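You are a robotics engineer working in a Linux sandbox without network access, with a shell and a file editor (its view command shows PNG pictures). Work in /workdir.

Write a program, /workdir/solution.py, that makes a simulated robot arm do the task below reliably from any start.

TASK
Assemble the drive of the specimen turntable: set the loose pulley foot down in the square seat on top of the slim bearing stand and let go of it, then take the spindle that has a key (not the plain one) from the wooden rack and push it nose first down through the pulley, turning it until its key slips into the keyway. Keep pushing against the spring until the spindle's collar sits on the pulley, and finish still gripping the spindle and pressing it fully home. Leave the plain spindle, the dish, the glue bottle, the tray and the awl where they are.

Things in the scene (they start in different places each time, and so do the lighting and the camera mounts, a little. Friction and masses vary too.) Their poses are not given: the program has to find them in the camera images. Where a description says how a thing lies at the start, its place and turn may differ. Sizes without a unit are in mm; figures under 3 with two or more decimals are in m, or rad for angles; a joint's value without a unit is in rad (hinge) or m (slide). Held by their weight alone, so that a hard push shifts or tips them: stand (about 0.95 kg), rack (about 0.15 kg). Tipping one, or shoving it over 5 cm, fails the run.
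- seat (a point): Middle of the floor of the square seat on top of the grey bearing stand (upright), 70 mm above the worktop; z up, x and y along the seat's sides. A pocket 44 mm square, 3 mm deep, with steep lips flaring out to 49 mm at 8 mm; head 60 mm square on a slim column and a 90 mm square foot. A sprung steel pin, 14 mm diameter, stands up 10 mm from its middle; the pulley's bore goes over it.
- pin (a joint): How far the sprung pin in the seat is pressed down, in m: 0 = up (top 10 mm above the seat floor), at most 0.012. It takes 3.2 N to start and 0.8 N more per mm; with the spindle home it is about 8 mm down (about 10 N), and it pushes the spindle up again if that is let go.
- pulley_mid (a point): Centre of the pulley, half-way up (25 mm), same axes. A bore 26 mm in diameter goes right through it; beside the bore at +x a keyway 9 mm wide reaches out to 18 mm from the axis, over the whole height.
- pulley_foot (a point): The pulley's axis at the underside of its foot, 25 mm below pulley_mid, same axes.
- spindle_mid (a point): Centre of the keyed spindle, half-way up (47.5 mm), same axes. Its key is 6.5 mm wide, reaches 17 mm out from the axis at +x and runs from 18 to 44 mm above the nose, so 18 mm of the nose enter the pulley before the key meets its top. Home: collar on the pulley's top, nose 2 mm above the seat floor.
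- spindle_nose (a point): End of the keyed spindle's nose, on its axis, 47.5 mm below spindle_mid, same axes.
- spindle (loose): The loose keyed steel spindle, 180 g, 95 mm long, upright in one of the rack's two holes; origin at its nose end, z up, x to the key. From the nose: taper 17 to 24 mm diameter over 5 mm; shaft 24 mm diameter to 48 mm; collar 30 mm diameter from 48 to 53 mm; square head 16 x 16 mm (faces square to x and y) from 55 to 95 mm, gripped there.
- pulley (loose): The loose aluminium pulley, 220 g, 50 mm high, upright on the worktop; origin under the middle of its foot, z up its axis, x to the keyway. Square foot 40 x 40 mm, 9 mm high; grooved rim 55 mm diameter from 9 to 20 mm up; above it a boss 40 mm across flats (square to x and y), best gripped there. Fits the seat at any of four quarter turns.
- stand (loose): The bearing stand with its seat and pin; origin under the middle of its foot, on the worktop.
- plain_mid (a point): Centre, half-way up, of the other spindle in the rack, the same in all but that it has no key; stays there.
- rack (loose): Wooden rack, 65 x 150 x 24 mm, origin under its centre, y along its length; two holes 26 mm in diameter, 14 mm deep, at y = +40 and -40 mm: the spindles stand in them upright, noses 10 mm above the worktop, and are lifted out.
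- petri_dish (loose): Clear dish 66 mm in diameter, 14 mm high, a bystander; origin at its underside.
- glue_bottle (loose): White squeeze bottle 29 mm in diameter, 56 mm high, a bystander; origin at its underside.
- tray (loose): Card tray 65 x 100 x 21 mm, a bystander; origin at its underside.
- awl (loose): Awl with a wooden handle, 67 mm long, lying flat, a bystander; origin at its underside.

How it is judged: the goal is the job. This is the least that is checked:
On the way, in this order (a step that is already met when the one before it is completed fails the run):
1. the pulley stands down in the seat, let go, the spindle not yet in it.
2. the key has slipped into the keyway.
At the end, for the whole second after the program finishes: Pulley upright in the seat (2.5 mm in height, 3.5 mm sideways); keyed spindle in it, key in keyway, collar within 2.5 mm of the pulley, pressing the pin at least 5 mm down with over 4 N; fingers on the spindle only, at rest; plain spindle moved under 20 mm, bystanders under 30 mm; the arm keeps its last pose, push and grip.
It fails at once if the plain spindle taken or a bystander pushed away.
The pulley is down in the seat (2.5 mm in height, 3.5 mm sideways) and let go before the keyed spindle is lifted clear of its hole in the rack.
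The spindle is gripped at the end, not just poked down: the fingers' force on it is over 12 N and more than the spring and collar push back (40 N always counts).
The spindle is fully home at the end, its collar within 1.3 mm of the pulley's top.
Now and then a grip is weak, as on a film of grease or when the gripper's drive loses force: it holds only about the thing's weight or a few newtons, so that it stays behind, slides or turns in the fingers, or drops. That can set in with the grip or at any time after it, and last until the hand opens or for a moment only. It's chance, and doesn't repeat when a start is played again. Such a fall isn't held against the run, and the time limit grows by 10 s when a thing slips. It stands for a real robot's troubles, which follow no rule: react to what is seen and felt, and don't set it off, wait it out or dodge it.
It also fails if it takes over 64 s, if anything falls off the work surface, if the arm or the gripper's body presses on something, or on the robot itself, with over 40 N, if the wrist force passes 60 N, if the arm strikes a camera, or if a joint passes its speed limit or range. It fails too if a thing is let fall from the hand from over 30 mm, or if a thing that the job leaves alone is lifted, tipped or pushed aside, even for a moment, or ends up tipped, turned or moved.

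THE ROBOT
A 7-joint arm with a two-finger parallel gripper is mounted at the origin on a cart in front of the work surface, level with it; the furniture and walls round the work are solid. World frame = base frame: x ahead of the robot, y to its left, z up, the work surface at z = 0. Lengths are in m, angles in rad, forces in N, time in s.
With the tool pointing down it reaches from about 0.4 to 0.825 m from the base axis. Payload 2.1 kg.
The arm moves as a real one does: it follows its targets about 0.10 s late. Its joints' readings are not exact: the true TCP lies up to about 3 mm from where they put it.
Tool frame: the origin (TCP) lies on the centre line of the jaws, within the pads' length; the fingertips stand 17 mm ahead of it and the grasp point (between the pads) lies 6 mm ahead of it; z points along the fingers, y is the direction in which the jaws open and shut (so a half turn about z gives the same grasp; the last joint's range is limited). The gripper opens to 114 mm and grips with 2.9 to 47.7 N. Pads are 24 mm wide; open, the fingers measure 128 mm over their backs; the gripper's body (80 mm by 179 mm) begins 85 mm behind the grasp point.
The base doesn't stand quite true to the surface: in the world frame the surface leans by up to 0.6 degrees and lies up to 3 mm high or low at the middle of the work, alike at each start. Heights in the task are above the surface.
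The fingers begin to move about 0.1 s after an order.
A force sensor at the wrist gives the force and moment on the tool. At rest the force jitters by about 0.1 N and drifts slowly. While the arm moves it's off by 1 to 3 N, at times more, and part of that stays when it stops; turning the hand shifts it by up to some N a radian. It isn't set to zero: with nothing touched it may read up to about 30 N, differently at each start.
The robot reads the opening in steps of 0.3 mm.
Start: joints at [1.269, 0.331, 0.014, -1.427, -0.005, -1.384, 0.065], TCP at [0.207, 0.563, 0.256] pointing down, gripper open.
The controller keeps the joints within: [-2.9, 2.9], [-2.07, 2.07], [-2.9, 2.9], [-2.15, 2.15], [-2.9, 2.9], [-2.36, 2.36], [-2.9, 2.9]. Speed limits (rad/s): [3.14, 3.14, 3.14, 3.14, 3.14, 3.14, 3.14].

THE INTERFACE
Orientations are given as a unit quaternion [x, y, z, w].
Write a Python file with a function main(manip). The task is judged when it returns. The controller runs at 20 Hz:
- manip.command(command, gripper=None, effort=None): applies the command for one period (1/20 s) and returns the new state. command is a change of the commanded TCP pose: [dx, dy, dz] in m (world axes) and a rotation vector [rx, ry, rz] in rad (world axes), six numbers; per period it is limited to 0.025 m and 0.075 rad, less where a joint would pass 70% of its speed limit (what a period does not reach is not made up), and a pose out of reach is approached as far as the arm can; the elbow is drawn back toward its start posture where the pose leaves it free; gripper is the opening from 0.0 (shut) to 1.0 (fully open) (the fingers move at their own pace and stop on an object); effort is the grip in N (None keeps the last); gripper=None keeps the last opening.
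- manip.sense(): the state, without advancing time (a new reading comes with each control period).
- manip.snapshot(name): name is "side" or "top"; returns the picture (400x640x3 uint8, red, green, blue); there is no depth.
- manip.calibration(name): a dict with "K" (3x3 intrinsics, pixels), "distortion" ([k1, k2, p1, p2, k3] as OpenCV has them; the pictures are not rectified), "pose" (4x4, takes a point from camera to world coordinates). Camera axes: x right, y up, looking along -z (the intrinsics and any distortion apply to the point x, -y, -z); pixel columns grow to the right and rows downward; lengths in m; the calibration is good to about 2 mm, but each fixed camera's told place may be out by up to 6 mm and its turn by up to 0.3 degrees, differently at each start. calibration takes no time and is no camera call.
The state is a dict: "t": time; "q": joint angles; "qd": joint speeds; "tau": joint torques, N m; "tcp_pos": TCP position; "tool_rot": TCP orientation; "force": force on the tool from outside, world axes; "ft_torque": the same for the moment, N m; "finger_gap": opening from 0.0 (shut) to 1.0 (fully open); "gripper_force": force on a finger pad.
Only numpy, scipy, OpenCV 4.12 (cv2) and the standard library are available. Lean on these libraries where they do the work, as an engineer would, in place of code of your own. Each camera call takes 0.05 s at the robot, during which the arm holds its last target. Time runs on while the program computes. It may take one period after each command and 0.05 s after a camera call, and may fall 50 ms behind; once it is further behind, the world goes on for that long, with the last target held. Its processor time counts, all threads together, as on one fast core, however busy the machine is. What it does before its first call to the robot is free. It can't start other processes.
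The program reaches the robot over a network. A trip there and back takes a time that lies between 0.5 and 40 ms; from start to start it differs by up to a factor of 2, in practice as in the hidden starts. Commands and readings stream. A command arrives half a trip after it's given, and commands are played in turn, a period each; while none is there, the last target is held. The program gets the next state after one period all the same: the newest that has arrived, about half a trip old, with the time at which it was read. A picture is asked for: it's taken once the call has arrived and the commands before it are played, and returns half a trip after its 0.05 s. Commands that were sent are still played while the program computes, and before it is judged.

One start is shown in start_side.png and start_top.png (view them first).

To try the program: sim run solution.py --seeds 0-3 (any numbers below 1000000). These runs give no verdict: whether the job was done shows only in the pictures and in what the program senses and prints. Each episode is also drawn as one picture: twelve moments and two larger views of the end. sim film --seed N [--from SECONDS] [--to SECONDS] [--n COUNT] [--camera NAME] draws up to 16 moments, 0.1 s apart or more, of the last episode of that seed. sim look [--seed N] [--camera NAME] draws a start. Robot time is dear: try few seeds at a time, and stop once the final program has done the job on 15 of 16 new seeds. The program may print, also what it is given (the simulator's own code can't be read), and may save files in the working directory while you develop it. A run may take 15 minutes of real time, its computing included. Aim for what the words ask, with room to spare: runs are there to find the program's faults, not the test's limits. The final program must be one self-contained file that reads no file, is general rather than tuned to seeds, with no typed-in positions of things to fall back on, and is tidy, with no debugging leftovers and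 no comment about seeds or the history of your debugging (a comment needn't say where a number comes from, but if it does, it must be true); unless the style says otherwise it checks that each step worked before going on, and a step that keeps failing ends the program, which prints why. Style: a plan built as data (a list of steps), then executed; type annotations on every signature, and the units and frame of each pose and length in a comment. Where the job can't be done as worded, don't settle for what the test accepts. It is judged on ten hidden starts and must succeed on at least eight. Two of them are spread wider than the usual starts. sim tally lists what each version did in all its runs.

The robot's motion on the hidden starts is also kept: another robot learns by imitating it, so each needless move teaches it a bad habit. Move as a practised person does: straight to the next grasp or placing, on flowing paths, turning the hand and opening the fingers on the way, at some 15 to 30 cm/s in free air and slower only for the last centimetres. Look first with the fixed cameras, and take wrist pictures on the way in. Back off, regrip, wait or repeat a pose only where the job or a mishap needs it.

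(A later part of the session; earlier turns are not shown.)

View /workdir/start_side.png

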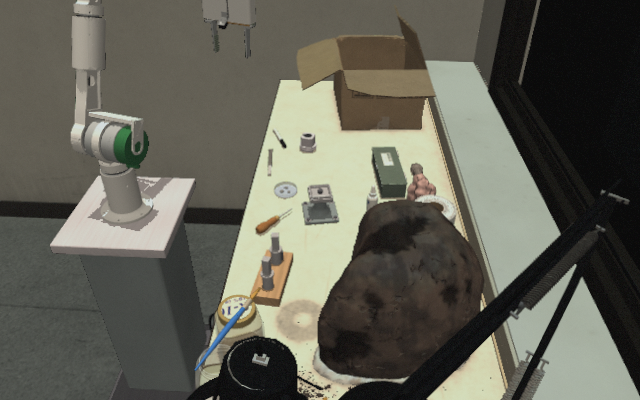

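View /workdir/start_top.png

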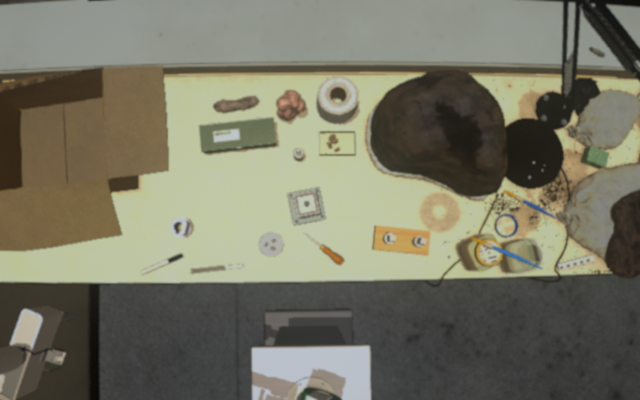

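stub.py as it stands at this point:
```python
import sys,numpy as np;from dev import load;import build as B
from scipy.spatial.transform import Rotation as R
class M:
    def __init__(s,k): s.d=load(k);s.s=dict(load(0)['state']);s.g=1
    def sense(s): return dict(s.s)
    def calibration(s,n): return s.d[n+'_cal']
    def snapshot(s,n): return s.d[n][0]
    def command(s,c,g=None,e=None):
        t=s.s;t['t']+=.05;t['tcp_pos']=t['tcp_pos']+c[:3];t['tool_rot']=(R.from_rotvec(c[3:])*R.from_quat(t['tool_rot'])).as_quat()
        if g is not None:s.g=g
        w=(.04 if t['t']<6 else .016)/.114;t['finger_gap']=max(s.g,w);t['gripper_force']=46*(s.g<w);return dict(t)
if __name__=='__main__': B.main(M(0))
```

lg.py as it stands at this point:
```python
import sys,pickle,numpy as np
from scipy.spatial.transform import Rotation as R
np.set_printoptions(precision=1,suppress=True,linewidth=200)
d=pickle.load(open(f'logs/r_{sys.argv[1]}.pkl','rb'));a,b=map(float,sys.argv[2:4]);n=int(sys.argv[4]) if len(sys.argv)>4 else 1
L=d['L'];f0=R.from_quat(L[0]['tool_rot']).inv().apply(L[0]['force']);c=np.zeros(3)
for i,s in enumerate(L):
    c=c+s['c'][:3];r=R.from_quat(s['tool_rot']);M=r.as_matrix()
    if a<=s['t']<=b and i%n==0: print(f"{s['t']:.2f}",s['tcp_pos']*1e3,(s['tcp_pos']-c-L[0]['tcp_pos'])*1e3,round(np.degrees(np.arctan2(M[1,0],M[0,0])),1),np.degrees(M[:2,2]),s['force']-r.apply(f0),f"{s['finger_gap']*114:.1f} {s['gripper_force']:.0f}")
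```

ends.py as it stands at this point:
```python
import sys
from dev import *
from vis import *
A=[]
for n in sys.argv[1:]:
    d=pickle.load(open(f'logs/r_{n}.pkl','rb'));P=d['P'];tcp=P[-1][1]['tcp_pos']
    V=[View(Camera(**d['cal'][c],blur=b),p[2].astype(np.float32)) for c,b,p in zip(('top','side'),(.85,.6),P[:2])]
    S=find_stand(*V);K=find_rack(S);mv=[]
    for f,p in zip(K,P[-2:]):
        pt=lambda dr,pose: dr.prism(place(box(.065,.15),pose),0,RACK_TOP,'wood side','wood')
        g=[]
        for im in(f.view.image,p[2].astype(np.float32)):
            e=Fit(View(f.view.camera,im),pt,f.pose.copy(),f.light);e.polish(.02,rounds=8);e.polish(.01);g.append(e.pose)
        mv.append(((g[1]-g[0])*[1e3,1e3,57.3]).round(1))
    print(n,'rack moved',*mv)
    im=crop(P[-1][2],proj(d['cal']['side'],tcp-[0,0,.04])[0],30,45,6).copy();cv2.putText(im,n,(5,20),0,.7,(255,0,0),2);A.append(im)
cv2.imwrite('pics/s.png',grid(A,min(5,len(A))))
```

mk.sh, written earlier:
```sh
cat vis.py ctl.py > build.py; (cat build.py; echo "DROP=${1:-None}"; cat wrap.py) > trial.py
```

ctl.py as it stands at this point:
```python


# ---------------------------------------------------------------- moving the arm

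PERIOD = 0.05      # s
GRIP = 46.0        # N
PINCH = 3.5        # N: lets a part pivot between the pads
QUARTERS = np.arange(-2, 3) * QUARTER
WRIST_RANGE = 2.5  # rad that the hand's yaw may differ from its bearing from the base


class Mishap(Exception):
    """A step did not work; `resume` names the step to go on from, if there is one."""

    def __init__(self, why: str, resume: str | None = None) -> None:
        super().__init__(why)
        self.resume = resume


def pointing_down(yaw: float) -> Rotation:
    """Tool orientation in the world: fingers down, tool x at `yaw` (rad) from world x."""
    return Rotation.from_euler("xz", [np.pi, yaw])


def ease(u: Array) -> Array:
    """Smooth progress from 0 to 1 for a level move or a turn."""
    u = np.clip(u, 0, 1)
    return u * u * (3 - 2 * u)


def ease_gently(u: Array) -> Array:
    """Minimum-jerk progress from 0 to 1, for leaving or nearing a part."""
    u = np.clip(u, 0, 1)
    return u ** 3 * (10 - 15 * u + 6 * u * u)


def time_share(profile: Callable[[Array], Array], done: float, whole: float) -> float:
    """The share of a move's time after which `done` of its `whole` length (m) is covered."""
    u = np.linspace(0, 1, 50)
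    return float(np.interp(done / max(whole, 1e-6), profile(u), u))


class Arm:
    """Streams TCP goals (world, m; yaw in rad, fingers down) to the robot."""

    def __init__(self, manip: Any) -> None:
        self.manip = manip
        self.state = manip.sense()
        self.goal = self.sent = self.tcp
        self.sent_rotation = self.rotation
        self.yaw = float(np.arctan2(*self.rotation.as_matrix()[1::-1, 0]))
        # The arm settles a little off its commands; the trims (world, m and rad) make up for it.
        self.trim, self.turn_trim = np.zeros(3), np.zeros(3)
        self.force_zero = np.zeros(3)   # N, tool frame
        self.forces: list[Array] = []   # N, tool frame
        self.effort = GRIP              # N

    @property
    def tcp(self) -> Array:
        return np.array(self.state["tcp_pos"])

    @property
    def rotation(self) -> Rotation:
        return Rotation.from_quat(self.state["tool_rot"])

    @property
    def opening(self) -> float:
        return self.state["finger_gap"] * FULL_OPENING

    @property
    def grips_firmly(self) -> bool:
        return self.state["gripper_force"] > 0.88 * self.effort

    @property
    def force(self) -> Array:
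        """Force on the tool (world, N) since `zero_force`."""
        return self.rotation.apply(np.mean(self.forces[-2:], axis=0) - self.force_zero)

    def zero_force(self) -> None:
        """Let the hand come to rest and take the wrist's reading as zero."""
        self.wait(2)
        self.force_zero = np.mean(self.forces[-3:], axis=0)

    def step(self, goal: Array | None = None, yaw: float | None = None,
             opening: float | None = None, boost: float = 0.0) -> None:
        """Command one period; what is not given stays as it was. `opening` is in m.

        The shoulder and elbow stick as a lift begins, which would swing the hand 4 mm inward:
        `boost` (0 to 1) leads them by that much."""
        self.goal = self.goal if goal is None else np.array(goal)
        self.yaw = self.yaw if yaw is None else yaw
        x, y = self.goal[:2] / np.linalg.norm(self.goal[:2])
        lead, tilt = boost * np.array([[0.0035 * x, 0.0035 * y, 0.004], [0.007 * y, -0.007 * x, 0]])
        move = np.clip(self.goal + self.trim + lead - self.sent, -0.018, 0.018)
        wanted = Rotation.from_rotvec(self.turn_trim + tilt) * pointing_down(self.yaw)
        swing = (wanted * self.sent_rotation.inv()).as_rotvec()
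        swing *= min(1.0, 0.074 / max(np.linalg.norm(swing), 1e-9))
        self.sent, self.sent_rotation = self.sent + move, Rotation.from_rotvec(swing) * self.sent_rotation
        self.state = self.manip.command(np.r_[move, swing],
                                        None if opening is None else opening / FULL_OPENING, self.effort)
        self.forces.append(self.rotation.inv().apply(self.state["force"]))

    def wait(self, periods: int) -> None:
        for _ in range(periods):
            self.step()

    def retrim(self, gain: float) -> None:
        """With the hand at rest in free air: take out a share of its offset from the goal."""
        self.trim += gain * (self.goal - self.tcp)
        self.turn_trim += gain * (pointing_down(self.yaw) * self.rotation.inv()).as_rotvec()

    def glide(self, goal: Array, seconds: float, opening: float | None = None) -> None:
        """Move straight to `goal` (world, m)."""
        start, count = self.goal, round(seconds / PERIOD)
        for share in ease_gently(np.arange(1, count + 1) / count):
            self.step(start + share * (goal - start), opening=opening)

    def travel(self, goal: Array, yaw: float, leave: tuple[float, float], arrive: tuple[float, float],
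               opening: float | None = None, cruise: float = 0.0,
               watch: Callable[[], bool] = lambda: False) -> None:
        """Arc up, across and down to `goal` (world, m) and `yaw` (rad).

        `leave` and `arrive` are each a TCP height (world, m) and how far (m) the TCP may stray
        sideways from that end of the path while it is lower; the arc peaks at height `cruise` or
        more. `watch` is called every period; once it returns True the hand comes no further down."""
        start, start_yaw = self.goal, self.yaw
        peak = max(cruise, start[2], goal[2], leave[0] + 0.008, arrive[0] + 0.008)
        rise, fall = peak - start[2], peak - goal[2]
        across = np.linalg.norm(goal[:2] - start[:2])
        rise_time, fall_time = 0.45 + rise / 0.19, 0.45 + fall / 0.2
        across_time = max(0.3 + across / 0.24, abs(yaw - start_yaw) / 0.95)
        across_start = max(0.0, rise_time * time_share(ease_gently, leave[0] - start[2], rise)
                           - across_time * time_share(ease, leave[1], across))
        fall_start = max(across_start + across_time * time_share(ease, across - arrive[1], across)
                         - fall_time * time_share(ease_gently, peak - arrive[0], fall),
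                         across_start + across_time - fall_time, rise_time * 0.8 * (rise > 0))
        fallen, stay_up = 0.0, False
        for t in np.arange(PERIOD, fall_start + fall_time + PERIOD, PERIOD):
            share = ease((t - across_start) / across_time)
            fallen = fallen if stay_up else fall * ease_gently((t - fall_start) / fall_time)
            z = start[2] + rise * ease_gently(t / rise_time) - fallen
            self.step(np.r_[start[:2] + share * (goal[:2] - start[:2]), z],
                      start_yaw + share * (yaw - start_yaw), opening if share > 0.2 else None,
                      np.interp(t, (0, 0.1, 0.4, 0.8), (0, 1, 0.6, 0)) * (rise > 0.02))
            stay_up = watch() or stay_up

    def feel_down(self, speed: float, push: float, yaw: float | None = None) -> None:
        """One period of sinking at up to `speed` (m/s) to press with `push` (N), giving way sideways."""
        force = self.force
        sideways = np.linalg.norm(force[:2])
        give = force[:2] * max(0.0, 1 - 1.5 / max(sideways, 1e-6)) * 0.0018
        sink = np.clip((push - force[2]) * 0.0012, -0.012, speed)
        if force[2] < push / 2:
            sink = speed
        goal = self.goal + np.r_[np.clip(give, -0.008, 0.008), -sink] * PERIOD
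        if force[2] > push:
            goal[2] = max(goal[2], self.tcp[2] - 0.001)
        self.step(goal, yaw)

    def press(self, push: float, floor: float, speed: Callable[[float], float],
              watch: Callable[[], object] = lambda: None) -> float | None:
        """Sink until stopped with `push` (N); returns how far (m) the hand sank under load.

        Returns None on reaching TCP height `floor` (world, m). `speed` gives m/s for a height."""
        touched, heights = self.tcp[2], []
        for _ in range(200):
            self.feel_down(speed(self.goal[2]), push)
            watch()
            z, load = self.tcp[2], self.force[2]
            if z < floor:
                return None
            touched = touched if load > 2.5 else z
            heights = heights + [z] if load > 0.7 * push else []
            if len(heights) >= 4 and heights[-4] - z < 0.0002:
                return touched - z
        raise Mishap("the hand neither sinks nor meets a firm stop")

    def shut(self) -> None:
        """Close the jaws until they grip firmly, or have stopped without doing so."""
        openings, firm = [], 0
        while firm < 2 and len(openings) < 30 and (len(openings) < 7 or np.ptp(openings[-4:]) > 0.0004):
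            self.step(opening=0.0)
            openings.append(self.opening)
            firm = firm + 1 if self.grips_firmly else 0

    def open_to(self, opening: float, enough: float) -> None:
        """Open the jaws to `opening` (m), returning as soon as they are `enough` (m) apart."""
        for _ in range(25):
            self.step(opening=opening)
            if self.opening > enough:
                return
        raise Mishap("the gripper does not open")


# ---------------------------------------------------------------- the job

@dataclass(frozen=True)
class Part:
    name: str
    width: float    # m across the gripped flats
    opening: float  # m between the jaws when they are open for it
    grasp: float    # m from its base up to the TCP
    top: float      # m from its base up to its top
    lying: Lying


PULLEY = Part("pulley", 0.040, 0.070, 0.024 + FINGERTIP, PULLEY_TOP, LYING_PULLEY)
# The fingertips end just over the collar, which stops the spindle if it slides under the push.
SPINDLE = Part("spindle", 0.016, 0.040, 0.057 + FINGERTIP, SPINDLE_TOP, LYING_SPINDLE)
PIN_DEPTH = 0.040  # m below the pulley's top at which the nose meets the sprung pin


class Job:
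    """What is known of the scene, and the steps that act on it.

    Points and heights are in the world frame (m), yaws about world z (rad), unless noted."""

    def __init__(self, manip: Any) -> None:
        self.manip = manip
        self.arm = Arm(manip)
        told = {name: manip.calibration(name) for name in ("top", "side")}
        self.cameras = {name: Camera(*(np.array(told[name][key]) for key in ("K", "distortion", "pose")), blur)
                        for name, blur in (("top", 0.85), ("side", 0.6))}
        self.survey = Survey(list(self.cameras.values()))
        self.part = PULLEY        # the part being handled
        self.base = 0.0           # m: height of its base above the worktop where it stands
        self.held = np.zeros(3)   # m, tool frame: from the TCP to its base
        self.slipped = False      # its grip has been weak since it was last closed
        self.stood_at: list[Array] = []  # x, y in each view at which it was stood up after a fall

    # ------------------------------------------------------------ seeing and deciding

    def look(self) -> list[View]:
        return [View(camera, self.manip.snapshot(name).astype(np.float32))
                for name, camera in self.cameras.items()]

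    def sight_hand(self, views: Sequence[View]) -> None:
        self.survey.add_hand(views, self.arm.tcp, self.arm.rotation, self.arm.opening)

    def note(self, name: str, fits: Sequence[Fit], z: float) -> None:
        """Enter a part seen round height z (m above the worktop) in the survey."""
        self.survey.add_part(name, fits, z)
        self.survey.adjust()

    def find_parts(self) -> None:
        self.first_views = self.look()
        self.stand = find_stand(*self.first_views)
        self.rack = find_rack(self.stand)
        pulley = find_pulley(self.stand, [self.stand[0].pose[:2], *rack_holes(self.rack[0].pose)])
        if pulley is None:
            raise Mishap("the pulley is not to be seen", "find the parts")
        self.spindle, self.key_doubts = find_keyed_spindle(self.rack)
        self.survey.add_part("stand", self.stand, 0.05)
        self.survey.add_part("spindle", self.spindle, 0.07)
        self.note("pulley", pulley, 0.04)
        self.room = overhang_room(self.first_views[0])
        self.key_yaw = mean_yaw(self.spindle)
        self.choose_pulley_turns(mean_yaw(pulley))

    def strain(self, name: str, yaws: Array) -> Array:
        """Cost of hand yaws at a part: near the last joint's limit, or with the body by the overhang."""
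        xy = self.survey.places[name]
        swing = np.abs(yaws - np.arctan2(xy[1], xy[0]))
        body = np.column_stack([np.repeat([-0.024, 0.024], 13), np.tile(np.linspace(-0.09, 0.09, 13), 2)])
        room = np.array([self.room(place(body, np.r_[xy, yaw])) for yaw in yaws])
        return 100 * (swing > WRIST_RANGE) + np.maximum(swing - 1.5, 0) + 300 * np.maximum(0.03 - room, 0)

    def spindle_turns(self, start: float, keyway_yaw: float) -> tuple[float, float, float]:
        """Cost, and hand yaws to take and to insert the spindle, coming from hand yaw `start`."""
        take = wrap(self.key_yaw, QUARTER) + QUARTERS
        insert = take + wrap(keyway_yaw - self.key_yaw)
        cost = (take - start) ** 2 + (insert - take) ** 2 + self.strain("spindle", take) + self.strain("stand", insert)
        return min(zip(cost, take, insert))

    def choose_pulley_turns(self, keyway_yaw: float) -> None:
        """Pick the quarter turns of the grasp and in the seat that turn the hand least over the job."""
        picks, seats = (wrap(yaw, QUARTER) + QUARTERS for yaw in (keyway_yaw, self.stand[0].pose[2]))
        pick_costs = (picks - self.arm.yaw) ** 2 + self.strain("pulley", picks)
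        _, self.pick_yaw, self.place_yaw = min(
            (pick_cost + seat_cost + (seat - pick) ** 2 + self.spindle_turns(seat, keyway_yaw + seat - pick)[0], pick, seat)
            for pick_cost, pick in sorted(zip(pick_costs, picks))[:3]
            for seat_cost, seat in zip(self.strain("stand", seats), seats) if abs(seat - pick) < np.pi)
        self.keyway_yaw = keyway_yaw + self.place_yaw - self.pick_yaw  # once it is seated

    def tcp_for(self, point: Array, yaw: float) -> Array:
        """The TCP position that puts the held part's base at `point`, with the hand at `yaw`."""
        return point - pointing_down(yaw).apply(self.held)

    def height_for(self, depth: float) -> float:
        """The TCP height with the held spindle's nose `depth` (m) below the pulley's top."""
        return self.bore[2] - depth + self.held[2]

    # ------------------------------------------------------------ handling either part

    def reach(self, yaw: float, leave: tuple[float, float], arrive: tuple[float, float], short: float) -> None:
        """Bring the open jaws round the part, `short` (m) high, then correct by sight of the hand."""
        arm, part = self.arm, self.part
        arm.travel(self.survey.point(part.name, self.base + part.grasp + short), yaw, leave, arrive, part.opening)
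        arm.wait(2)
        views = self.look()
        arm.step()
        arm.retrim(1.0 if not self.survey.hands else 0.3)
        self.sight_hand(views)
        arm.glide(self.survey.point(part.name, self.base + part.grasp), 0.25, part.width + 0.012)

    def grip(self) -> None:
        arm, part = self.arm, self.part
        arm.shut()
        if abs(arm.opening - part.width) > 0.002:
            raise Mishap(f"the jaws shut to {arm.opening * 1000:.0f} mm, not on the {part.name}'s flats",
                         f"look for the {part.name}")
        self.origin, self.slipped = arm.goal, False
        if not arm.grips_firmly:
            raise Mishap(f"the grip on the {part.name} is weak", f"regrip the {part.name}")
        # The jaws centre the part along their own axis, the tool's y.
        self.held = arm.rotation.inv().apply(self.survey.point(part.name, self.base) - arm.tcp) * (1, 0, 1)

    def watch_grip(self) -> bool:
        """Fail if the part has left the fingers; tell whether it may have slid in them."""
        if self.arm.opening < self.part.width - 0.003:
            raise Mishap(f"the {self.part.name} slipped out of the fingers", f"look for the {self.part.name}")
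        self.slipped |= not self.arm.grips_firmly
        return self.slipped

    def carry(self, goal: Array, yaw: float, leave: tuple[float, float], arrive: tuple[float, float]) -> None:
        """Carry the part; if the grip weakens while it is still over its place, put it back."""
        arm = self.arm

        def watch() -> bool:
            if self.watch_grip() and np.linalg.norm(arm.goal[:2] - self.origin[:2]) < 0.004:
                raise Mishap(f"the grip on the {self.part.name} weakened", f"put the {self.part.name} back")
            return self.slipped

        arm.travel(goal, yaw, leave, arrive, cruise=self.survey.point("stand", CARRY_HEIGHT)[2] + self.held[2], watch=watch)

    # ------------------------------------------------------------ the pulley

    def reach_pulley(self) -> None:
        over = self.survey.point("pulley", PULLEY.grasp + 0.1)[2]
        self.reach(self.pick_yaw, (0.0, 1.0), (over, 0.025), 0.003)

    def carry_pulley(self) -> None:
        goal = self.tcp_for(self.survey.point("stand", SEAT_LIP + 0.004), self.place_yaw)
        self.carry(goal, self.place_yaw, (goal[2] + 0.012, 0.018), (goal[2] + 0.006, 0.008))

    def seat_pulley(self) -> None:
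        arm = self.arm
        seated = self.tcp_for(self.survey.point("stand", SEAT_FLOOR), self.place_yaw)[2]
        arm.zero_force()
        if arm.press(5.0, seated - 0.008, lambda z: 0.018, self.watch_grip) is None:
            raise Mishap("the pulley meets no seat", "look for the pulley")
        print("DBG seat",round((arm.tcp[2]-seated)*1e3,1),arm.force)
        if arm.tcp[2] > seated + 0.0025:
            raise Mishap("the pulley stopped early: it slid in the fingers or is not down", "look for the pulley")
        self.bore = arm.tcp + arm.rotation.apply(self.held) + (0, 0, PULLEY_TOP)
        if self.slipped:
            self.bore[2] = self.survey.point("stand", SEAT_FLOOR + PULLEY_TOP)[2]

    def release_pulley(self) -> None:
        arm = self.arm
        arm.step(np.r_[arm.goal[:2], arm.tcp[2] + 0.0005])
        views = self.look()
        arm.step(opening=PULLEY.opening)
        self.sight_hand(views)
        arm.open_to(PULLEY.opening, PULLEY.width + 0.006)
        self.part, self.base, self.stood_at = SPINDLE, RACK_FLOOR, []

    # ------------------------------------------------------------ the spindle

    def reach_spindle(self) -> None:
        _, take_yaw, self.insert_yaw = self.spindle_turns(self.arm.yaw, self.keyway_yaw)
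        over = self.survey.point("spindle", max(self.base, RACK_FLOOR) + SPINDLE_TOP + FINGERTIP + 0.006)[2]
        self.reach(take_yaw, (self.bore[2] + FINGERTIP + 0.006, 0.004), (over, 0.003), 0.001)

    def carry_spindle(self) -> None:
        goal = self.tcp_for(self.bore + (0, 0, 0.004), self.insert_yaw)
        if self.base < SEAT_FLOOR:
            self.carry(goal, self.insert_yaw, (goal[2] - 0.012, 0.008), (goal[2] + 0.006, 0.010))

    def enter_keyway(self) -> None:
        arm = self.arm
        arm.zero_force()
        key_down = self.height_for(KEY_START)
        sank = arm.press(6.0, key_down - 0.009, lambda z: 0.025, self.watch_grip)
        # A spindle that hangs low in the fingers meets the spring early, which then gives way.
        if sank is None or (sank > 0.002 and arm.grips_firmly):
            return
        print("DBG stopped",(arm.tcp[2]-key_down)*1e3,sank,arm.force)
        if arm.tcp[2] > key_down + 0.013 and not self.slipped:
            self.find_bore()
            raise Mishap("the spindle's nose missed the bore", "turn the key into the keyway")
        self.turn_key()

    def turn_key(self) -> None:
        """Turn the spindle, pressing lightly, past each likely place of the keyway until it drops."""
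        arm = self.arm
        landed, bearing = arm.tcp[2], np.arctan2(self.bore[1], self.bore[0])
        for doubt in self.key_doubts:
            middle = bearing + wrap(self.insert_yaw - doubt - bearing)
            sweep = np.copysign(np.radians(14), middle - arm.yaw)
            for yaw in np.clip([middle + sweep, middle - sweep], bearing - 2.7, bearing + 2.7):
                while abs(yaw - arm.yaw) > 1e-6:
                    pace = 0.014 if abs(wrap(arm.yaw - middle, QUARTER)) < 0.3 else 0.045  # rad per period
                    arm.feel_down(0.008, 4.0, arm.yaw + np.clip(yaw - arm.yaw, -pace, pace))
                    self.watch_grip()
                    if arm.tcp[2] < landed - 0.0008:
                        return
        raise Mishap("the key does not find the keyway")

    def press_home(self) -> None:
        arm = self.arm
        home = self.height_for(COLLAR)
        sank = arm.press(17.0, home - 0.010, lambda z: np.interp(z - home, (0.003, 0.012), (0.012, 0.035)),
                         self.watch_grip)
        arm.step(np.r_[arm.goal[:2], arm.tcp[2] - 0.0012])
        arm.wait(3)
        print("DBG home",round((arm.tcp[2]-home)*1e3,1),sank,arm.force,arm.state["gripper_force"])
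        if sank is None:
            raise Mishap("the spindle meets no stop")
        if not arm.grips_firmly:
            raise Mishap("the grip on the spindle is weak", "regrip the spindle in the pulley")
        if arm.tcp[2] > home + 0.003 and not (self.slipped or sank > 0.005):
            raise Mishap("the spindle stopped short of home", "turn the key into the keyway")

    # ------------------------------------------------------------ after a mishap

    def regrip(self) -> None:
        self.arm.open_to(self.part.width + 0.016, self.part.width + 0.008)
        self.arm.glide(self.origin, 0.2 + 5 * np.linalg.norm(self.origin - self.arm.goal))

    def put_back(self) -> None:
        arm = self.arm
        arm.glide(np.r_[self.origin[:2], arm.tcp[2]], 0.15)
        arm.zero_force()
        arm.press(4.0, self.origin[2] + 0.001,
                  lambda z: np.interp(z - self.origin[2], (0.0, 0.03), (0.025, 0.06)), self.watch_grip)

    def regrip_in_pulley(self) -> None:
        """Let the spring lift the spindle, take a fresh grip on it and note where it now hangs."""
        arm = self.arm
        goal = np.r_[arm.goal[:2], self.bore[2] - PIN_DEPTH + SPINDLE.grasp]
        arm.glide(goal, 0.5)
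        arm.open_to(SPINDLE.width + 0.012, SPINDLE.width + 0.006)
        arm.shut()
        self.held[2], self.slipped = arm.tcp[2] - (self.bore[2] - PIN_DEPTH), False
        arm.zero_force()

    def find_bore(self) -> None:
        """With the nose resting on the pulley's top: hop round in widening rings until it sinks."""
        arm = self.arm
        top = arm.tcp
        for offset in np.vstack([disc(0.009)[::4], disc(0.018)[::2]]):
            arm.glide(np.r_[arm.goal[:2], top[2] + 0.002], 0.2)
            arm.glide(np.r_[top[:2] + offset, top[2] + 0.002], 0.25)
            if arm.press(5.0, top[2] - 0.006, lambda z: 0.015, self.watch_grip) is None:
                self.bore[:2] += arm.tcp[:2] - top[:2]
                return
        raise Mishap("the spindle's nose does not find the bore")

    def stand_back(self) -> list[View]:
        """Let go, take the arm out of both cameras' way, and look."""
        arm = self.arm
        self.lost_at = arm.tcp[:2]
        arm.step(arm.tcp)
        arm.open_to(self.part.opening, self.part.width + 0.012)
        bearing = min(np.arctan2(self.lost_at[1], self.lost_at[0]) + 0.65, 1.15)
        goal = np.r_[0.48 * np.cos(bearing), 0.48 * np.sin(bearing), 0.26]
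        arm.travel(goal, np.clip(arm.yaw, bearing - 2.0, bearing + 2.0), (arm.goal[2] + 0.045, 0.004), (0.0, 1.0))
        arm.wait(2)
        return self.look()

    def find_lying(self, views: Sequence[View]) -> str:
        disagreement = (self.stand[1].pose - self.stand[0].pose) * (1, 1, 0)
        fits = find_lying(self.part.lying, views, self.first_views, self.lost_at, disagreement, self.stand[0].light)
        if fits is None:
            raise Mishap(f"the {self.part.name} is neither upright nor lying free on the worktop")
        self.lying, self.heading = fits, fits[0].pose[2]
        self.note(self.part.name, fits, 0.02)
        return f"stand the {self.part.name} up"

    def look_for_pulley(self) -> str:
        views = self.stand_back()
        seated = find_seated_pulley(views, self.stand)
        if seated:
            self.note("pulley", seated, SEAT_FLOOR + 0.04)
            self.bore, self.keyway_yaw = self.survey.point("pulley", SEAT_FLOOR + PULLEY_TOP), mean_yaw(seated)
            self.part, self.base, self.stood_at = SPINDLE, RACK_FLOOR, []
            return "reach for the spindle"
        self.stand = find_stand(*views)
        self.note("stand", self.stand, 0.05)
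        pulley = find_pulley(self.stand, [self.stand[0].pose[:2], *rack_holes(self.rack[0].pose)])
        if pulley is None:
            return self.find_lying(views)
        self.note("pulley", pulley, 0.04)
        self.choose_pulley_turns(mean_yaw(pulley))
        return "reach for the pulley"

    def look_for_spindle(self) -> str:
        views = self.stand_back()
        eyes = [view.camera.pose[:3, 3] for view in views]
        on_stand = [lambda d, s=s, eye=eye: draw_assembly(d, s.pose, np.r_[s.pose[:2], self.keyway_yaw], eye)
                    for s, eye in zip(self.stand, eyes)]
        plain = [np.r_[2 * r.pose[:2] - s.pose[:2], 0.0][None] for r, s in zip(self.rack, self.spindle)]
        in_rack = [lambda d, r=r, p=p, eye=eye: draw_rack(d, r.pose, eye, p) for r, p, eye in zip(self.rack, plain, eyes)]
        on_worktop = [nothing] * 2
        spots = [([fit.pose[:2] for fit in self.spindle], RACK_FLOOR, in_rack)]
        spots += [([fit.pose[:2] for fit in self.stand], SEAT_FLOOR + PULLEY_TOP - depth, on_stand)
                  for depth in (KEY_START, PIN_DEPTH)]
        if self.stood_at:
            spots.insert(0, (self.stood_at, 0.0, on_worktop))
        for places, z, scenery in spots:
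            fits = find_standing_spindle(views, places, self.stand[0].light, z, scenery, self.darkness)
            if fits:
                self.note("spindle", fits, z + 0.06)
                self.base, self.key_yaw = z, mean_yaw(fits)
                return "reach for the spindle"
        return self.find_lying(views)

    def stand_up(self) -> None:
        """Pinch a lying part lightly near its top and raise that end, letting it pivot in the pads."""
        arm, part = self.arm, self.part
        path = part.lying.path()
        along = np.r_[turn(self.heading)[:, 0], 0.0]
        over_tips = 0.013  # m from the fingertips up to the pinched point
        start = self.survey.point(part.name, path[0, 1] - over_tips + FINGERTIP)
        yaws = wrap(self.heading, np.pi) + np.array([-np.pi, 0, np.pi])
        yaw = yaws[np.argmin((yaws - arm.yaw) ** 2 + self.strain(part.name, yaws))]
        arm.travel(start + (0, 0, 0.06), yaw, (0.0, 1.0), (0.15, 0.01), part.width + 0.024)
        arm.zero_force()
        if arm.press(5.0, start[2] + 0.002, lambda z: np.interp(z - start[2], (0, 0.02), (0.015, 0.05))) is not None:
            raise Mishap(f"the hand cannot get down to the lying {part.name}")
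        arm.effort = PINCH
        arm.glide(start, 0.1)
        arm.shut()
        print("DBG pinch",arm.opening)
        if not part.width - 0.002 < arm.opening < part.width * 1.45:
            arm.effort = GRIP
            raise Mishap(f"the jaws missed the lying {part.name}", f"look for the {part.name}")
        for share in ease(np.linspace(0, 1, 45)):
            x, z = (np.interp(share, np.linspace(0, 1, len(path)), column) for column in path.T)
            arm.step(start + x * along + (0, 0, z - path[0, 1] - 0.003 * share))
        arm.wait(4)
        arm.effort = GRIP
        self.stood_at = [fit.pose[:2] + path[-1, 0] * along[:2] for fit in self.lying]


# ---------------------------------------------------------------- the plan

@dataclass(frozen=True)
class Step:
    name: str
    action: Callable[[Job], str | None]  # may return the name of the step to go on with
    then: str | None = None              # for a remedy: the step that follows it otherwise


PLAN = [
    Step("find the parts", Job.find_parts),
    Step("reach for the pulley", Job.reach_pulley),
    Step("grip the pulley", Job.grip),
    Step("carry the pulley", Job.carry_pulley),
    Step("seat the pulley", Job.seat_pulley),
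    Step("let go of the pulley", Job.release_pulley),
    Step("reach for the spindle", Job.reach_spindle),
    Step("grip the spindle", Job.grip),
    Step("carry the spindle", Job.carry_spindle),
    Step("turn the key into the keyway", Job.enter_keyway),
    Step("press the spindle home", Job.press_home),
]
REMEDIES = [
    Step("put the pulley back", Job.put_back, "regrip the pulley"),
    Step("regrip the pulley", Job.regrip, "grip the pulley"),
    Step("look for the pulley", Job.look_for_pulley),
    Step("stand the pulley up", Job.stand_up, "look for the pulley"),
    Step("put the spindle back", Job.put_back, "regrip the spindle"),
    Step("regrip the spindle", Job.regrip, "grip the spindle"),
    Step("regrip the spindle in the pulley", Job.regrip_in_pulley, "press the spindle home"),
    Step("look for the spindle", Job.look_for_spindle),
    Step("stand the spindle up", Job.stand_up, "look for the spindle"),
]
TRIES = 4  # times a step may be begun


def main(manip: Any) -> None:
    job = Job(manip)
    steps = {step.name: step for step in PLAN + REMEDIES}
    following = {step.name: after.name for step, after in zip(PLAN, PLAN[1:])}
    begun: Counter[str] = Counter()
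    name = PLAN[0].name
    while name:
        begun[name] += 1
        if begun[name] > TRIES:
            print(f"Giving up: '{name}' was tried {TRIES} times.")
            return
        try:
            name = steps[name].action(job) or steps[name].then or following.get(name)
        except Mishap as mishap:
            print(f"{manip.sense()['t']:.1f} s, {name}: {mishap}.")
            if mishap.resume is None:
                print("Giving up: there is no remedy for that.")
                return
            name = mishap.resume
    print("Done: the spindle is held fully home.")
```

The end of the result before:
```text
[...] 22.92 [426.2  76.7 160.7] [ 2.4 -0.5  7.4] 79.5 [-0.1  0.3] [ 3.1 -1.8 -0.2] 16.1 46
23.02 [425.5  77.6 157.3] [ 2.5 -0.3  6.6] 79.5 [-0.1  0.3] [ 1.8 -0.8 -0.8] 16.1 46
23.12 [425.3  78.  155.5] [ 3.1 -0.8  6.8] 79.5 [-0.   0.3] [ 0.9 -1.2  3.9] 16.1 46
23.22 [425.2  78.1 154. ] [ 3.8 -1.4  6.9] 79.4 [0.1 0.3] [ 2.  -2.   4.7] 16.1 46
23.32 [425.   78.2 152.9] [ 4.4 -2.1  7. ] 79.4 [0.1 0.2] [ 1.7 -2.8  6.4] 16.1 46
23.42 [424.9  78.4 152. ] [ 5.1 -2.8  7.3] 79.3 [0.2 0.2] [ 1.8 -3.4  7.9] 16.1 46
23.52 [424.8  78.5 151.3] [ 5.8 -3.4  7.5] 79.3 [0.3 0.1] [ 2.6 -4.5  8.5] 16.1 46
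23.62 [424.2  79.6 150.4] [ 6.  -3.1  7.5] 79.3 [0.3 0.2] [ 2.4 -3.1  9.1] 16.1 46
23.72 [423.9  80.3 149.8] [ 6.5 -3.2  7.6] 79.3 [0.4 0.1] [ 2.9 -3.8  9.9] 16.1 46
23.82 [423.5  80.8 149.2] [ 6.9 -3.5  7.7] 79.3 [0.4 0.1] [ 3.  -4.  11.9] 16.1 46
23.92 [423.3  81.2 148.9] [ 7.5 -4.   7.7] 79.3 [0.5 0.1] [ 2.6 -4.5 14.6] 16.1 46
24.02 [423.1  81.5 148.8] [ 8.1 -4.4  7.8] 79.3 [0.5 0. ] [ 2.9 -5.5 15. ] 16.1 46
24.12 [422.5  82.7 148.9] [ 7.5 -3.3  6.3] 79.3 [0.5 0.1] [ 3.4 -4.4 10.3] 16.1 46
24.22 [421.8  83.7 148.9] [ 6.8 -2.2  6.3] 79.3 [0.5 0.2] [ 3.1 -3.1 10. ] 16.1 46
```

```bash
cd /workdir && cp ctl.py ctl0.py && python - <<'E'
s=open('ctl.py').read()
def rep(a,b,n=1):
    global s
    assert s.count(a)>=1,a
    s=s.replace(a,b)
rep('''        self.forces: list[Array] = []   # N, tool frame
''','''        self.forces: list[Array] = []   # N, tool frame
        self.touched = 0.0              # world, m: the TCP's height when the present load set in
''')
rep('''    def zero_force(self) -> None:
        """Let the hand come to rest and take the wrist's reading as zero."""
        self.wait(2)
        self.force_zero = np.mean(self.forces[-3:], axis=0)
''','''    def zero_force(self, axes: int = 3) -> None:
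        """Take the wrist's reading along the first `axes` tool axes as zero."""
        self.force_zero[:axes] = np.mean(self.forces[-3:], axis=0)[:axes]
        self.touched = self.tcp[2]
''')
a=s.index('    def feel_down');b=s.index('    def shut')
s=s[:a]+'''    def lean(self, speed: float, push: float) -> float:
        """The next goal height (world, m) when sinking at up to `speed` (m/s) to `push` (N)."""
        load = self.force[2]
        if load >= push / 2:
            speed = np.clip((push - load) * 0.0012, -0.012, speed)
        z = self.goal[2] - speed * PERIOD
        return max(z, self.tcp[2] - 0.001) if load > push else z

    def press(self, push: float, floor: float, speed: Callable[[float], float],
              watch: Callable[[], object]) -> float | None:
        """Sink until stopped with `push` (N); returns how far (m) the hand sank under load.

        Returns None on reaching TCP height `floor` (world, m). `speed` gives m/s for a height.
        The hand gives way up to 5 mm to sideways forces, so that chamfers can guide the part."""
        start, heights = self.goal[:2], []
        for _ in range(200):
            sideways = self.force[:2]
            give = sideways * max(0.0, 1 - 1.5 / max(np.linalg.norm(sideways), 1e-6)) * 0.0018
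            xy = self.goal[:2] + np.clip(give, -0.008, 0.008) * PERIOD
            xy = np.clip(xy, start - 0.005, start + 0.005)
            self.step(np.r_[xy, self.lean(speed(self.goal[2]), push)])
            watch()
            z, load = self.tcp[2], self.force[2]
            self.touched = self.touched if load > 2.5 else z
            if z < floor:
                return None
            heights = heights + [z] if load > 0.7 * push else []
            if len(heights) >= 4 and heights[-4] - z < 0.0002:
                return self.touched - z
        raise Mishap("the hand neither sinks nor meets a firm stop")

'''+s[b:]
rep('''        arm, part = self.arm, self.part
        arm.shut()
''','''        arm, part = self.arm, self.part
        arm.zero_force()
        arm.shut()
''')
rep('''self.place_yaw)[2]
        arm.zero_force()
''','''self.place_yaw)[2]
        arm.wait(2)
        arm.zero_force()
''')
rep('''        arm = self.arm
        arm.zero_force()
        key_down''','''        arm = self.arm
        arm.wait(2)
        arm.zero_force()
        key_down''')
rep('''                    arm.feel_down(0.008, 4.0, arm.yaw + np.clip(yaw - arm.yaw, -pace, pace))
                    self.watch_grip()
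                    if arm.tcp[2] < landed - 0.0008:
''','''                    arm.step(np.r_[arm.goal[:2], arm.lean(0.008, 4.0)],
                             arm.yaw + np.clip(yaw - arm.yaw, -pace, pace))
                    self.watch_grip()
                    if arm.tcp[2] < landed - 0.0008:
                        arm.zero_force(axes=2)  # turning has shifted the sideways reading
''')
rep('''        if arm.tcp[2] > home + 0.003 and sank < 0.003:
            raise Mishap("the spindle stopped short of home", "turn the key into the keyway")
''','''        # Home is where the spring's travel ends, even if the spindle has slid in the fingers.
        if arm.tcp[2] > home + 0.003 and sank < 0.003:
            raise Mishap("the spindle stopped short of home", "search for the keyway")
        if arm.tcp[2] > home + 0.020:
            raise Mishap("only the spindle's end is gripped", "regrip the spindle in the pulley")
''')
rep('''arm.tcp[2]], 0.15)
        arm.zero_force()
''','''arm.tcp[2]], 0.15)
''')
rep('''        goal = np.r_[arm.goal[:2], self.bore[2] - PIN_DEPTH + SPINDLE.grasp]
        arm.glide(goal, 0.5)
        arm.open_to(SPINDLE.width + 0.012, SPINDLE.width + 0.006)
        arm.shut()
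        self.held[2], self.slipped = arm.tcp[2] - (self.bore[2] - PIN_DEPTH), False
        arm.zero_force()
''','''        nose = self.bore[2] - PIN_DEPTH
        arm.glide(arm.goal + (0, 0, 0.012), 0.4)
        arm.open_to(SPINDLE.width + 0.012, SPINDLE.width + 0.006)
        goal = np.r_[arm.goal[:2], nose + SPINDLE.grasp]
        arm.glide(goal, 0.15 + 12 * abs(goal[2] - arm.goal[2]))
        arm.shut()
        self.held[2], self.slipped = arm.tcp[2] - nose, False
        arm.zero_force()
''')
rep('''    Step("regrip the spindle in the pulley",''','''    Step("search for the keyway", Job.turn_key, "press the spindle home"),
    Step("regrip the spindle in the pulley",''')
open('ctl.py','w').write(s)
E
sh mk.sh; python stub.py | tail -5; cat trial.py inj.py > trial2.py; sim run trial2.py --seeds 26,28,29 2>&1 | tail -80
```

```text
DBG pulley [0.24, 0.23] [0.86, 0.92] 1.3
20.3 s, grip the pulley: the jaws shut to 16 mm, not on the pulley's flats.
DBG seated -4.0681105669288655 [np.float64(0.007878929964659446), np.float64(0.011375916426355282)] 0.993972943174459
DBG pulley [0.24, 0.23] [0.86, 0.92] 1.3
Giving up: 'reach for the pulley' was tried 4 times.
seed 26: ran (20.53 s, 1.06 s of it while the program computed)
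  peaks (forces smoothed over 0.04 s; joint_speed as a share of its limit): {'wrist_N': 13.77, 'joint_speed': 0.39}
  printed:
    log e94d5
    DBG pulley [0.28, 0.22] [0.87, 0.85] 1.22
    DBG key [(-65, 0, -23), (38, 1, -58), (50, 1, 122)] 103 -18
    DBG seat 0.0 [0.03 0.48 6.78]
    INJ reach for the spindle 7.425
    INJECT 5 [ 0.51 -0.07  0.09]
    10.4 s, carry the spindle: the grip on the spindle weakened.
    DBG stopped -0.5351713052377804 0.0009876355060962905 [ 0.41 -0.4   9.36]
    DBG home 0.1 0.007900722706824626 [-2.18  0.59 14.51] 46.00051403045654
    Done: the spindle is held fully home.
seed 28: ran (20.81 s, 1.07 s of it while the program computed)
  peaks (forces smoothed over 0.04 s; joint_speed as a share of its limit): {'wrist_N': 19.69, 'joint_speed': 0.62}
  printed:
    log a97b8
    DBG pulley [0.26, 0.24] [0.85, 0.83] 1.18
    DBG key [(-102, 1, -1), (19, 0, 66), (25, 0, -40)] 121 -11
    DBG seat -0.1 [-0.64  0.42  8.06]
    10.9 s, carry the spindle: the grip on the spindle weakened.
    INJ turn the key into the keyway 15.4
    DBG home 29.4 0.0058904022399050016 [-0.15  0.05 13.34] 46.02767765522003
    16.8 s, press the spindle home: only the spindle's end is gripped.
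    DBG home 0.2 0.005770129203533175 [-0.43  0.37 14.62] 46.00044071674347
    Done: the spindle is held fully home.
seed 29: ran (21.89 s, 1.11 s of it while the program computed)
  peaks (forces smoothed over 0.04 s; joint_speed as a share of its limit): {'wrist_N': 15.34, 'joint_speed': 0.36}
  printed:
    log 337dd
    DBG pulley [0.41, 0.38] [0.89, 0.76] 0.86
    DBG key [(-47, 0, -30), (-20, 0, 60), (21, 1, 52)] 67 -33
    DBG seat 0.4 [-0.03  0.13 13.08]
    [0, -1.5707963267948966, -3.141592653589793, 1.5707963267948966]
    INJ reach for the spindle 7.875
    DBG stopped -1.0163239188015483 0.00022374405653988183 [-2.18  0.07 10.84]
    DBG home -0.9 0.007875284228806095 [-3.32 -0.12 16.62] 45.92465400695801
    Done: the spindle is held fully home.
seed 26 drawn, picture: /workdir/pics/film_57_26.png
seed 28 drawn, picture: /workdir/pics/film_57_28.png
seed 29 drawn, picture: /workdir/pics/film_57_29.png
3 run
```

```bash
cd /workdir && python lg.py a97b8 10.3 12.8 1; python lg.py 337dd 12 22 10; python ends.py e94d5 a97b8 337dd 1b27b; sim tally | tail -30
```

View /workdir/pics/s.png

```text
10.30 [ 412.1 -212.7   87.5] [ 3.1 -0.8  5.4] 88.6 [-0.  0.] [1.3 3.2 0.3] 39.9 0
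10.35 [ 412.  -212.4   87.3] [ 2.9 -0.3  5.5] 88.6 [-0.   0.1] [1.  2.9 0.4] 39.9 0
10.40 [ 412.  -212.2   87. ] [2.8 0.3 5.6] 88.6 [-0.   0.1] [ 0.8  3.5 -0.1] 37.0 0
10.45 [ 412.1 -212.1   86.6] [2.8 0.6 5.5] 88.6 [-0.1  0.1] [1.2 3.4 0.2] 31.9 0
10.50 [ 412.4 -212.    86.2] [3.  0.7 5.1] 88.6 [-0.1  0.1] [1.1 3.2 0.5] 29.3 0
10.55 [ 412.5 -212.    85.9] [3.2 0.8 4.8] 88.7 [-0.1  0.1] [1.1 3.1 0.1] 28.4 0
10.60 [ 412.5 -212.1   85.8] [3.2 0.6 4.7] 88.7 [-0.1  0.1] [0.7 3.4 0.3] 28.1 0
10.65 [ 412.3 -212.4   85.7] [3.  0.3 4.7] 88.6 [-0.1  0.1] [0.9 3.  0.2] 25.0 0
10.70 [ 412.2 -212.6   85.6] [2.9 0.1 4.6] 88.6 [-0.1  0.1] [1.  2.9 0.5] 19.5 0
10.75 [ 412.3 -212.8   85.6] [ 2.9 -0.   4.5] 88.6 [-0.1  0. ] [1.1 3.2 0.7] 15.8 46
10.80 [ 412.3 -212.8   85.6] [ 2.9 -0.1  4.5] 88.6 [-0.1  0.1] [1.  3.5 1.5] 15.8 46
10.85 [ 412.3 -212.9   85.6] [1.4 0.7 2.4] 88.6 [-0.1  0.1] [1.  3.6 2.3] 15.8 46
10.90 [ 412.3 -212.9   85.6] [-0.2  1.5 -0.3] 88.6 [-0.1  0.1] [1.3 3.9 2.5] 15.8 46
10.95 [ 412.1 -213.3   85.8] [-0.2  0.9 -1.4] 88.6 [-0.1  0. ] [ 1.3  3.2 -1.5] 16.1 11
11.00 [ 411.9 -213.7   87.2] [ 2.5 -0.9  4.2] 88.6 [-0.2 -0. ] [1.1 2.6 0.6] 16.1 7
11.05 [ 411.8 -213.7   87.3] [ 2.5 -1.   6. ] 88.5 [-0.2  0. ] [0.8 3.5 1.1] 16.1 7
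11.10 [ 411.9 -213.7   87.3] [ 2.5 -0.9  6.5] 88.5 [-0.2  0. ] [0.7 3.5 0.6] 16.1 6
11.15 [ 411.9 -213.6   87.1] [ 2.5 -0.9  7.6] 88.5 [-0.2  0. ] [1.  3.3 1.3] 16.1 6
11.20 [ 411.8 -213.6   86.6] [ 2.5 -0.8  8.3] 88.5 [-0.1  0. ] [1.2 3.6 1.5] 16.1 6
11.25 [ 411.8 -213.5   85.6] [ 2.5 -0.8  7.3] 88.5 [-0.1  0.1] [1.  3.5 0.5] 16.1 6
11.30 [ 411.8 -213.5   84.7] [ 2.5 -0.7  6.4] 88.5 [-0.1  0.1] [1.2 3.4 0.8] 16.1 6
11.35 [ 411.8 -213.4   84.2] [ 2.5 -0.6  5.9] 88.5 [-0.1  0.1] [1.4 3.4 0.3] 19.0 0
11.40 [ 411.8 -213.3   83.9] [ 2.5 -0.5  5.6] 88.5 [-0.1  0.1] [1.4 3.3 0.4] 24.4 0
11.45 [ 411.9 -213.2   83.7] [ 2.5 -0.5  5.1] 88.5 [-0.1  0.1] [1.2 3.3 0.6] 29.3 0
11.50 [ 411.9 -213.2   83.6] [ 2.5 -0.4  3.9] 88.5 [-0.1  0.1] [1.1 3.6 0.3] 31.0 0
11.55 [ 411.9 -213.1   83.6] [ 2.6 -0.4  2.8] 88.5 [-0.1  0.1] [1.  3.6 0.7] 31.6 0
11.60 [ 411.8 -213.2   83.6] [ 2.4 -0.4  2.5] 88.5 [-0.1  0.1] [0.7 3.5 0.5] 31.9 0
11.65 [ 411.4 -213.1   83.6] [ 2.1 -0.3  2.5] 88.5 [-0.2  0.1] [1.3 3.6 0.5] 31.9 0
11.70 [ 411.2 -213.    83.7] [ 1.8 -0.2  2.6] 88.5 [-0.2  0.1] [0.8 3.5 0.2] 31.9 0
11.75 [ 411.1 -213.    83.9] [ 1.8 -0.2  2.8] 88.5 [-0.2  0.1] [ 1.2  3.5 -0.1] 29.0 0
11.80 [ 411.1 -213.    84.1] [ 1.8 -0.2  3. ] 88.5 [-0.2  0.1] [1.1 3.5 0.4] 23.5 0
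11.85 [ 411.2 -213.    84.3] [ 1.8 -0.2  3.2] 88.5 [-0.2  0.1] [1.  3.7 0.1] 17.2 0
11.90 [ 411.7 -213.1   84.4] [ 2.3 -0.4  3.3] 88.5 [-0.1  0.1] [ 1.2  3.7 -1.2] 15.8 46
11.95 [ 412.  -213.3   84.5] [ 2.7 -0.5  3.4] 88.5 [-0.1  0. ] [ 0.8  3.7 -1.5] 15.8 46
12.00 [ 412.2 -213.4   84.7] [1.3 0.2 1.5] 88.5 [-0.  0.] [ 1.1  3.5 -1.5] 15.8 46
12.05 [ 412.  -213.3   85.3] [-0.5  1.  -0.6] 88.5 [-0.1  0. ] [ 1.   3.5 -1.8] 15.8 46
12.10 [ 411.5 -213.2   87.1] [-0.8  1.1 -0.2] 88.5 [-0.2  0.1] [ 0.8  4.  -1.1] 15.8 46
12.15 [ 411.7 -213.3   89.3] [-0.4  0.9 -0.7] 88.5 [-0.2  0.1] [ 1.1  4.  -2.1] 15.8 46
12.20 [ 412.5 -213.7   91.7] [ 0.7  0.4 -2.4] 88.5 [-0.1  0. ] [ 1.5  3.5 -1.2] 15.8 46
12.25 [ 412.5 -213.6   95.1] [ 0.9  0.3 -4.6] 88.5 [-0.1  0. ] [ 0.1  3.3 -1.8] 15.8 46
12.30 [ 412.7 -213.9   99.8] [ 1.2 -0.1 -6.8] 88.5 [-0.  0.] [ 0.7  3.1 -0.7] 15.8 46
12.35 [ 412.7 -214.2  105.9] [ 1.5 -0.4 -8.9] 88.5 [-0.  0.] [ 1.   2.8 -1.6] 15.8 46
12.40 [ 412.6 -214.4  113.2] [  1.6  -0.8 -10.7] 88.5 [-0. -0.] [ 0.6  3.4 -1.9] 15.8 46
12.45 [ 412.4 -214.6  121.6] [  1.7  -1.1 -12.2] 88.4 [-0.  0.] [ 2.8  2.8 -2. ] 15.8 46
12.50 [ 412.2 -214.7  130.9] [  1.6  -1.3 -13.2] 88.4 [-0.  0.] [ 1.5  2.5 -0.5] 15.8 46
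12.55 [ 411.9 -214.7  140.8] [  1.6  -1.8 -13.6] 88.4 [-0.  0.] [ 2.7  2.  -2. ] 15.8 46
12.60 [ 411.8 -214.6  151. ] [  1.2  -3.2 -13.5] 88.3 [-0.  0.] [ 1.7  3.1 -2.3] 15.8 46
12.65 [ 411.7 -214.3  161.2] [  0.6  -5.3 -12.7] 87.9 [-0.  0.] [ 1.   3.5 -2.1] 15.8 46
12.70 [ 411.7 -213.7  171.1] [ -0.3  -8.2 -11.4] 87.1 [-0.  0.] [ 1.5  4.6 -2.4] 15.8 46
12.75 [ 412.1 -211.9  180.4] [ -1.1 -10.9  -9.6] 86.1 [ 0. -0.] [ 1.5  2.4 -1.2] 15.8 46
12.80 [ 413.1 -208.4  188.8] [ -1.8 -12.5  -7.6] 84.7 [ 0. -0.] [ 0.1  3.3 -0.2] 15.8 46
12.08 [443.1 -35.1 215.7] [ -4.9 -20.8   5.9] -14.7 [ 0.  -0.2] [-10.4  -7.7  -1.2] 16.1 46
12.58 [467.6  31.2 201.5] [ 2.9 -0.6  5.5] -7.1 [-0.1 -0.3] [-10.3  -8.9  -1.8] 16.1 46
13.08 [467.2  31.4 193.4] [ 2.4 -0.4  7.4] -7.0 [-0.2 -0.3] [-10.3  -9.7  -0.9] 16.1 46
13.58 [467.   31.  180.3] [ 2.3 -0.7  6.8] -7.0 [-0.2 -0.3] [-11.4  -8.9  -1.5] 16.1 46
14.08 [467.8  31.2 178. ] [ 3.2 -0.6  3.7] -8.3 [-0.1 -0.3] [-11.3  -8.2   7.7] 16.1 46
14.58 [467.2  31.3 178.3] [ 2.7 -0.4  2.9] -16.7 [-0.2 -0.3] [-12.9  -8.   -1.4] 16.1 46
15.08 [466.9  31.  178.3] [ 2.3 -0.8  6.9] -17.8 [-0.3 -0.4] [-12.8  -9.3   0.4] 16.1 46
15.58 [467.7  30.  178.1] [ 3.2 -1.8  5. ] -9.7 [-0.  -0.4] [-12.9 -10.2   4. ] 16.1 46
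16.08 [467.5  30.4 178.2] [ 2.9 -1.3  4.4] -1.5 [-0.  -0.4] [-10.4  -9.9   1.7] 16.1 46
16.58 [467.4  30.8 178.2] [ 2.8 -1.   4.7] 6.4 [ 0.  -0.2] [-7.9 -9.4  2.4] 16.1 46
17.08 [467.6  29.6 178.2] [ 3.  -2.2  4.7] 23.4 [ 0.1 -0.1] [-5.  -7.7  1.7] 16.1 46
17.58 [467.6  29.4 178.2] [ 3.1 -2.4  4.7] 49.2 [0.2 0.1] [-1.5 -5.2  1.9] 16.1 46
18.08 [467.8  29.3 178. ] [ 3.3 -2.4  4.8] 69.3 [0.2 0.2] [ 0.1 -1.5  1.1] 16.1 46
18.58 [467.4  30.8 177.8] [ 2.8 -0.9  5.6] 77.5 [0.1 0.3] [1.2 0.5 1.4] 16.1 46
19.08 [466.1  30.8 165.7] [ 1.6 -1.   7.7] 80.6 [-0.2  0.2] [ 0.1  2.  -1.3] 16.1 46
19.58 [466.8  30.9 153.1] [ 2.4 -0.9  6.7] 80.5 [-0.1  0.3] [-1.   0.5  4.3] 15.8 46
20.08 [466.8  30.8 148.3] [ 3.4 -0.9  7.3] 80.6 [0.1 0.3] [-2.5  0.1 10.5] 15.8 46
e94d5 rack moved [0.1 0.1 0. ] [-0.7  0.2  0. ]
a97b8 rack moved [-0.  -0.3  0. ] [ 0.   0.  -0.1]
337dd rack moved [ 0.1 -0.   0. ] [-0.3 -0.  -0.1]
1b27b rack moved [ 0.1 -0.2  0. ] [-0.   0.2 -0. ]
versions 1-1: 2 runs
version 2, grab.py: 18 runs, on seeds 2-19; peak wrist force 0 N, highest fall 0 mm, largest shift of a thing to be left alone 0 mm
version 3, probe.py: 1 runs, on seeds 0; peak wrist force 14 N, highest fall 0 mm, largest shift of a thing to be left alone 0 mm
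version 4, trial.py: 2 runs, on seeds 0-1; peak wrist force 0 N, highest fall 0 mm, largest shift of a thing to be left alone 0 mm
version 5, trial.py: 2 runs, on seeds 0-1; peak wrist force 16 N, highest fall 0 mm, largest shift of a thing to be left alone 9 mm
version 6, probe2.py: 1 runs, on seeds 2; peak wrist force 2 N, highest fall 0 mm, largest shift of a thing to be left alone 0 mm
version 7, trial.py: 8 runs, on seeds 2-9; peak wrist force 16 N, highest fall 11 mm, largest shift of a thing to be left alone 4 mm
version 8, trial.py: 6 runs, on seeds 20-25; peak wrist force 16 N, highest fall 0 mm, largest shift of a thing to be left alone 1 mm
version 9, trial.py: 3 runs, on seeds 20-22; peak wrist force 20 N, highest fall 61 mm, largest shift of a thing to be left alone 5 mm
version 10, trial.py: 3 runs, on seeds 23-25; peak wrist force 13 N, highest fall 72 mm, largest shift of a thing to be left alone 46 mm
version 11, trial.py: 4 runs, on seeds 26-29; peak wrist force 15 N, highest fall 0 mm, largest shift of a thing to be left alone 0 mm
version 12, trial2.py: 4 runs, on seeds 26-29; peak wrist force 23 N, highest fall 25 mm, largest shift of a thing to be left alone 42 mm
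version 13, trial2.py: 3 runs, on seeds 26,28-29; peak wrist force 20 N, highest fall 23 mm, largest shift of a thing to be left alone 0 mm
The program as it stands hasn't run.
```

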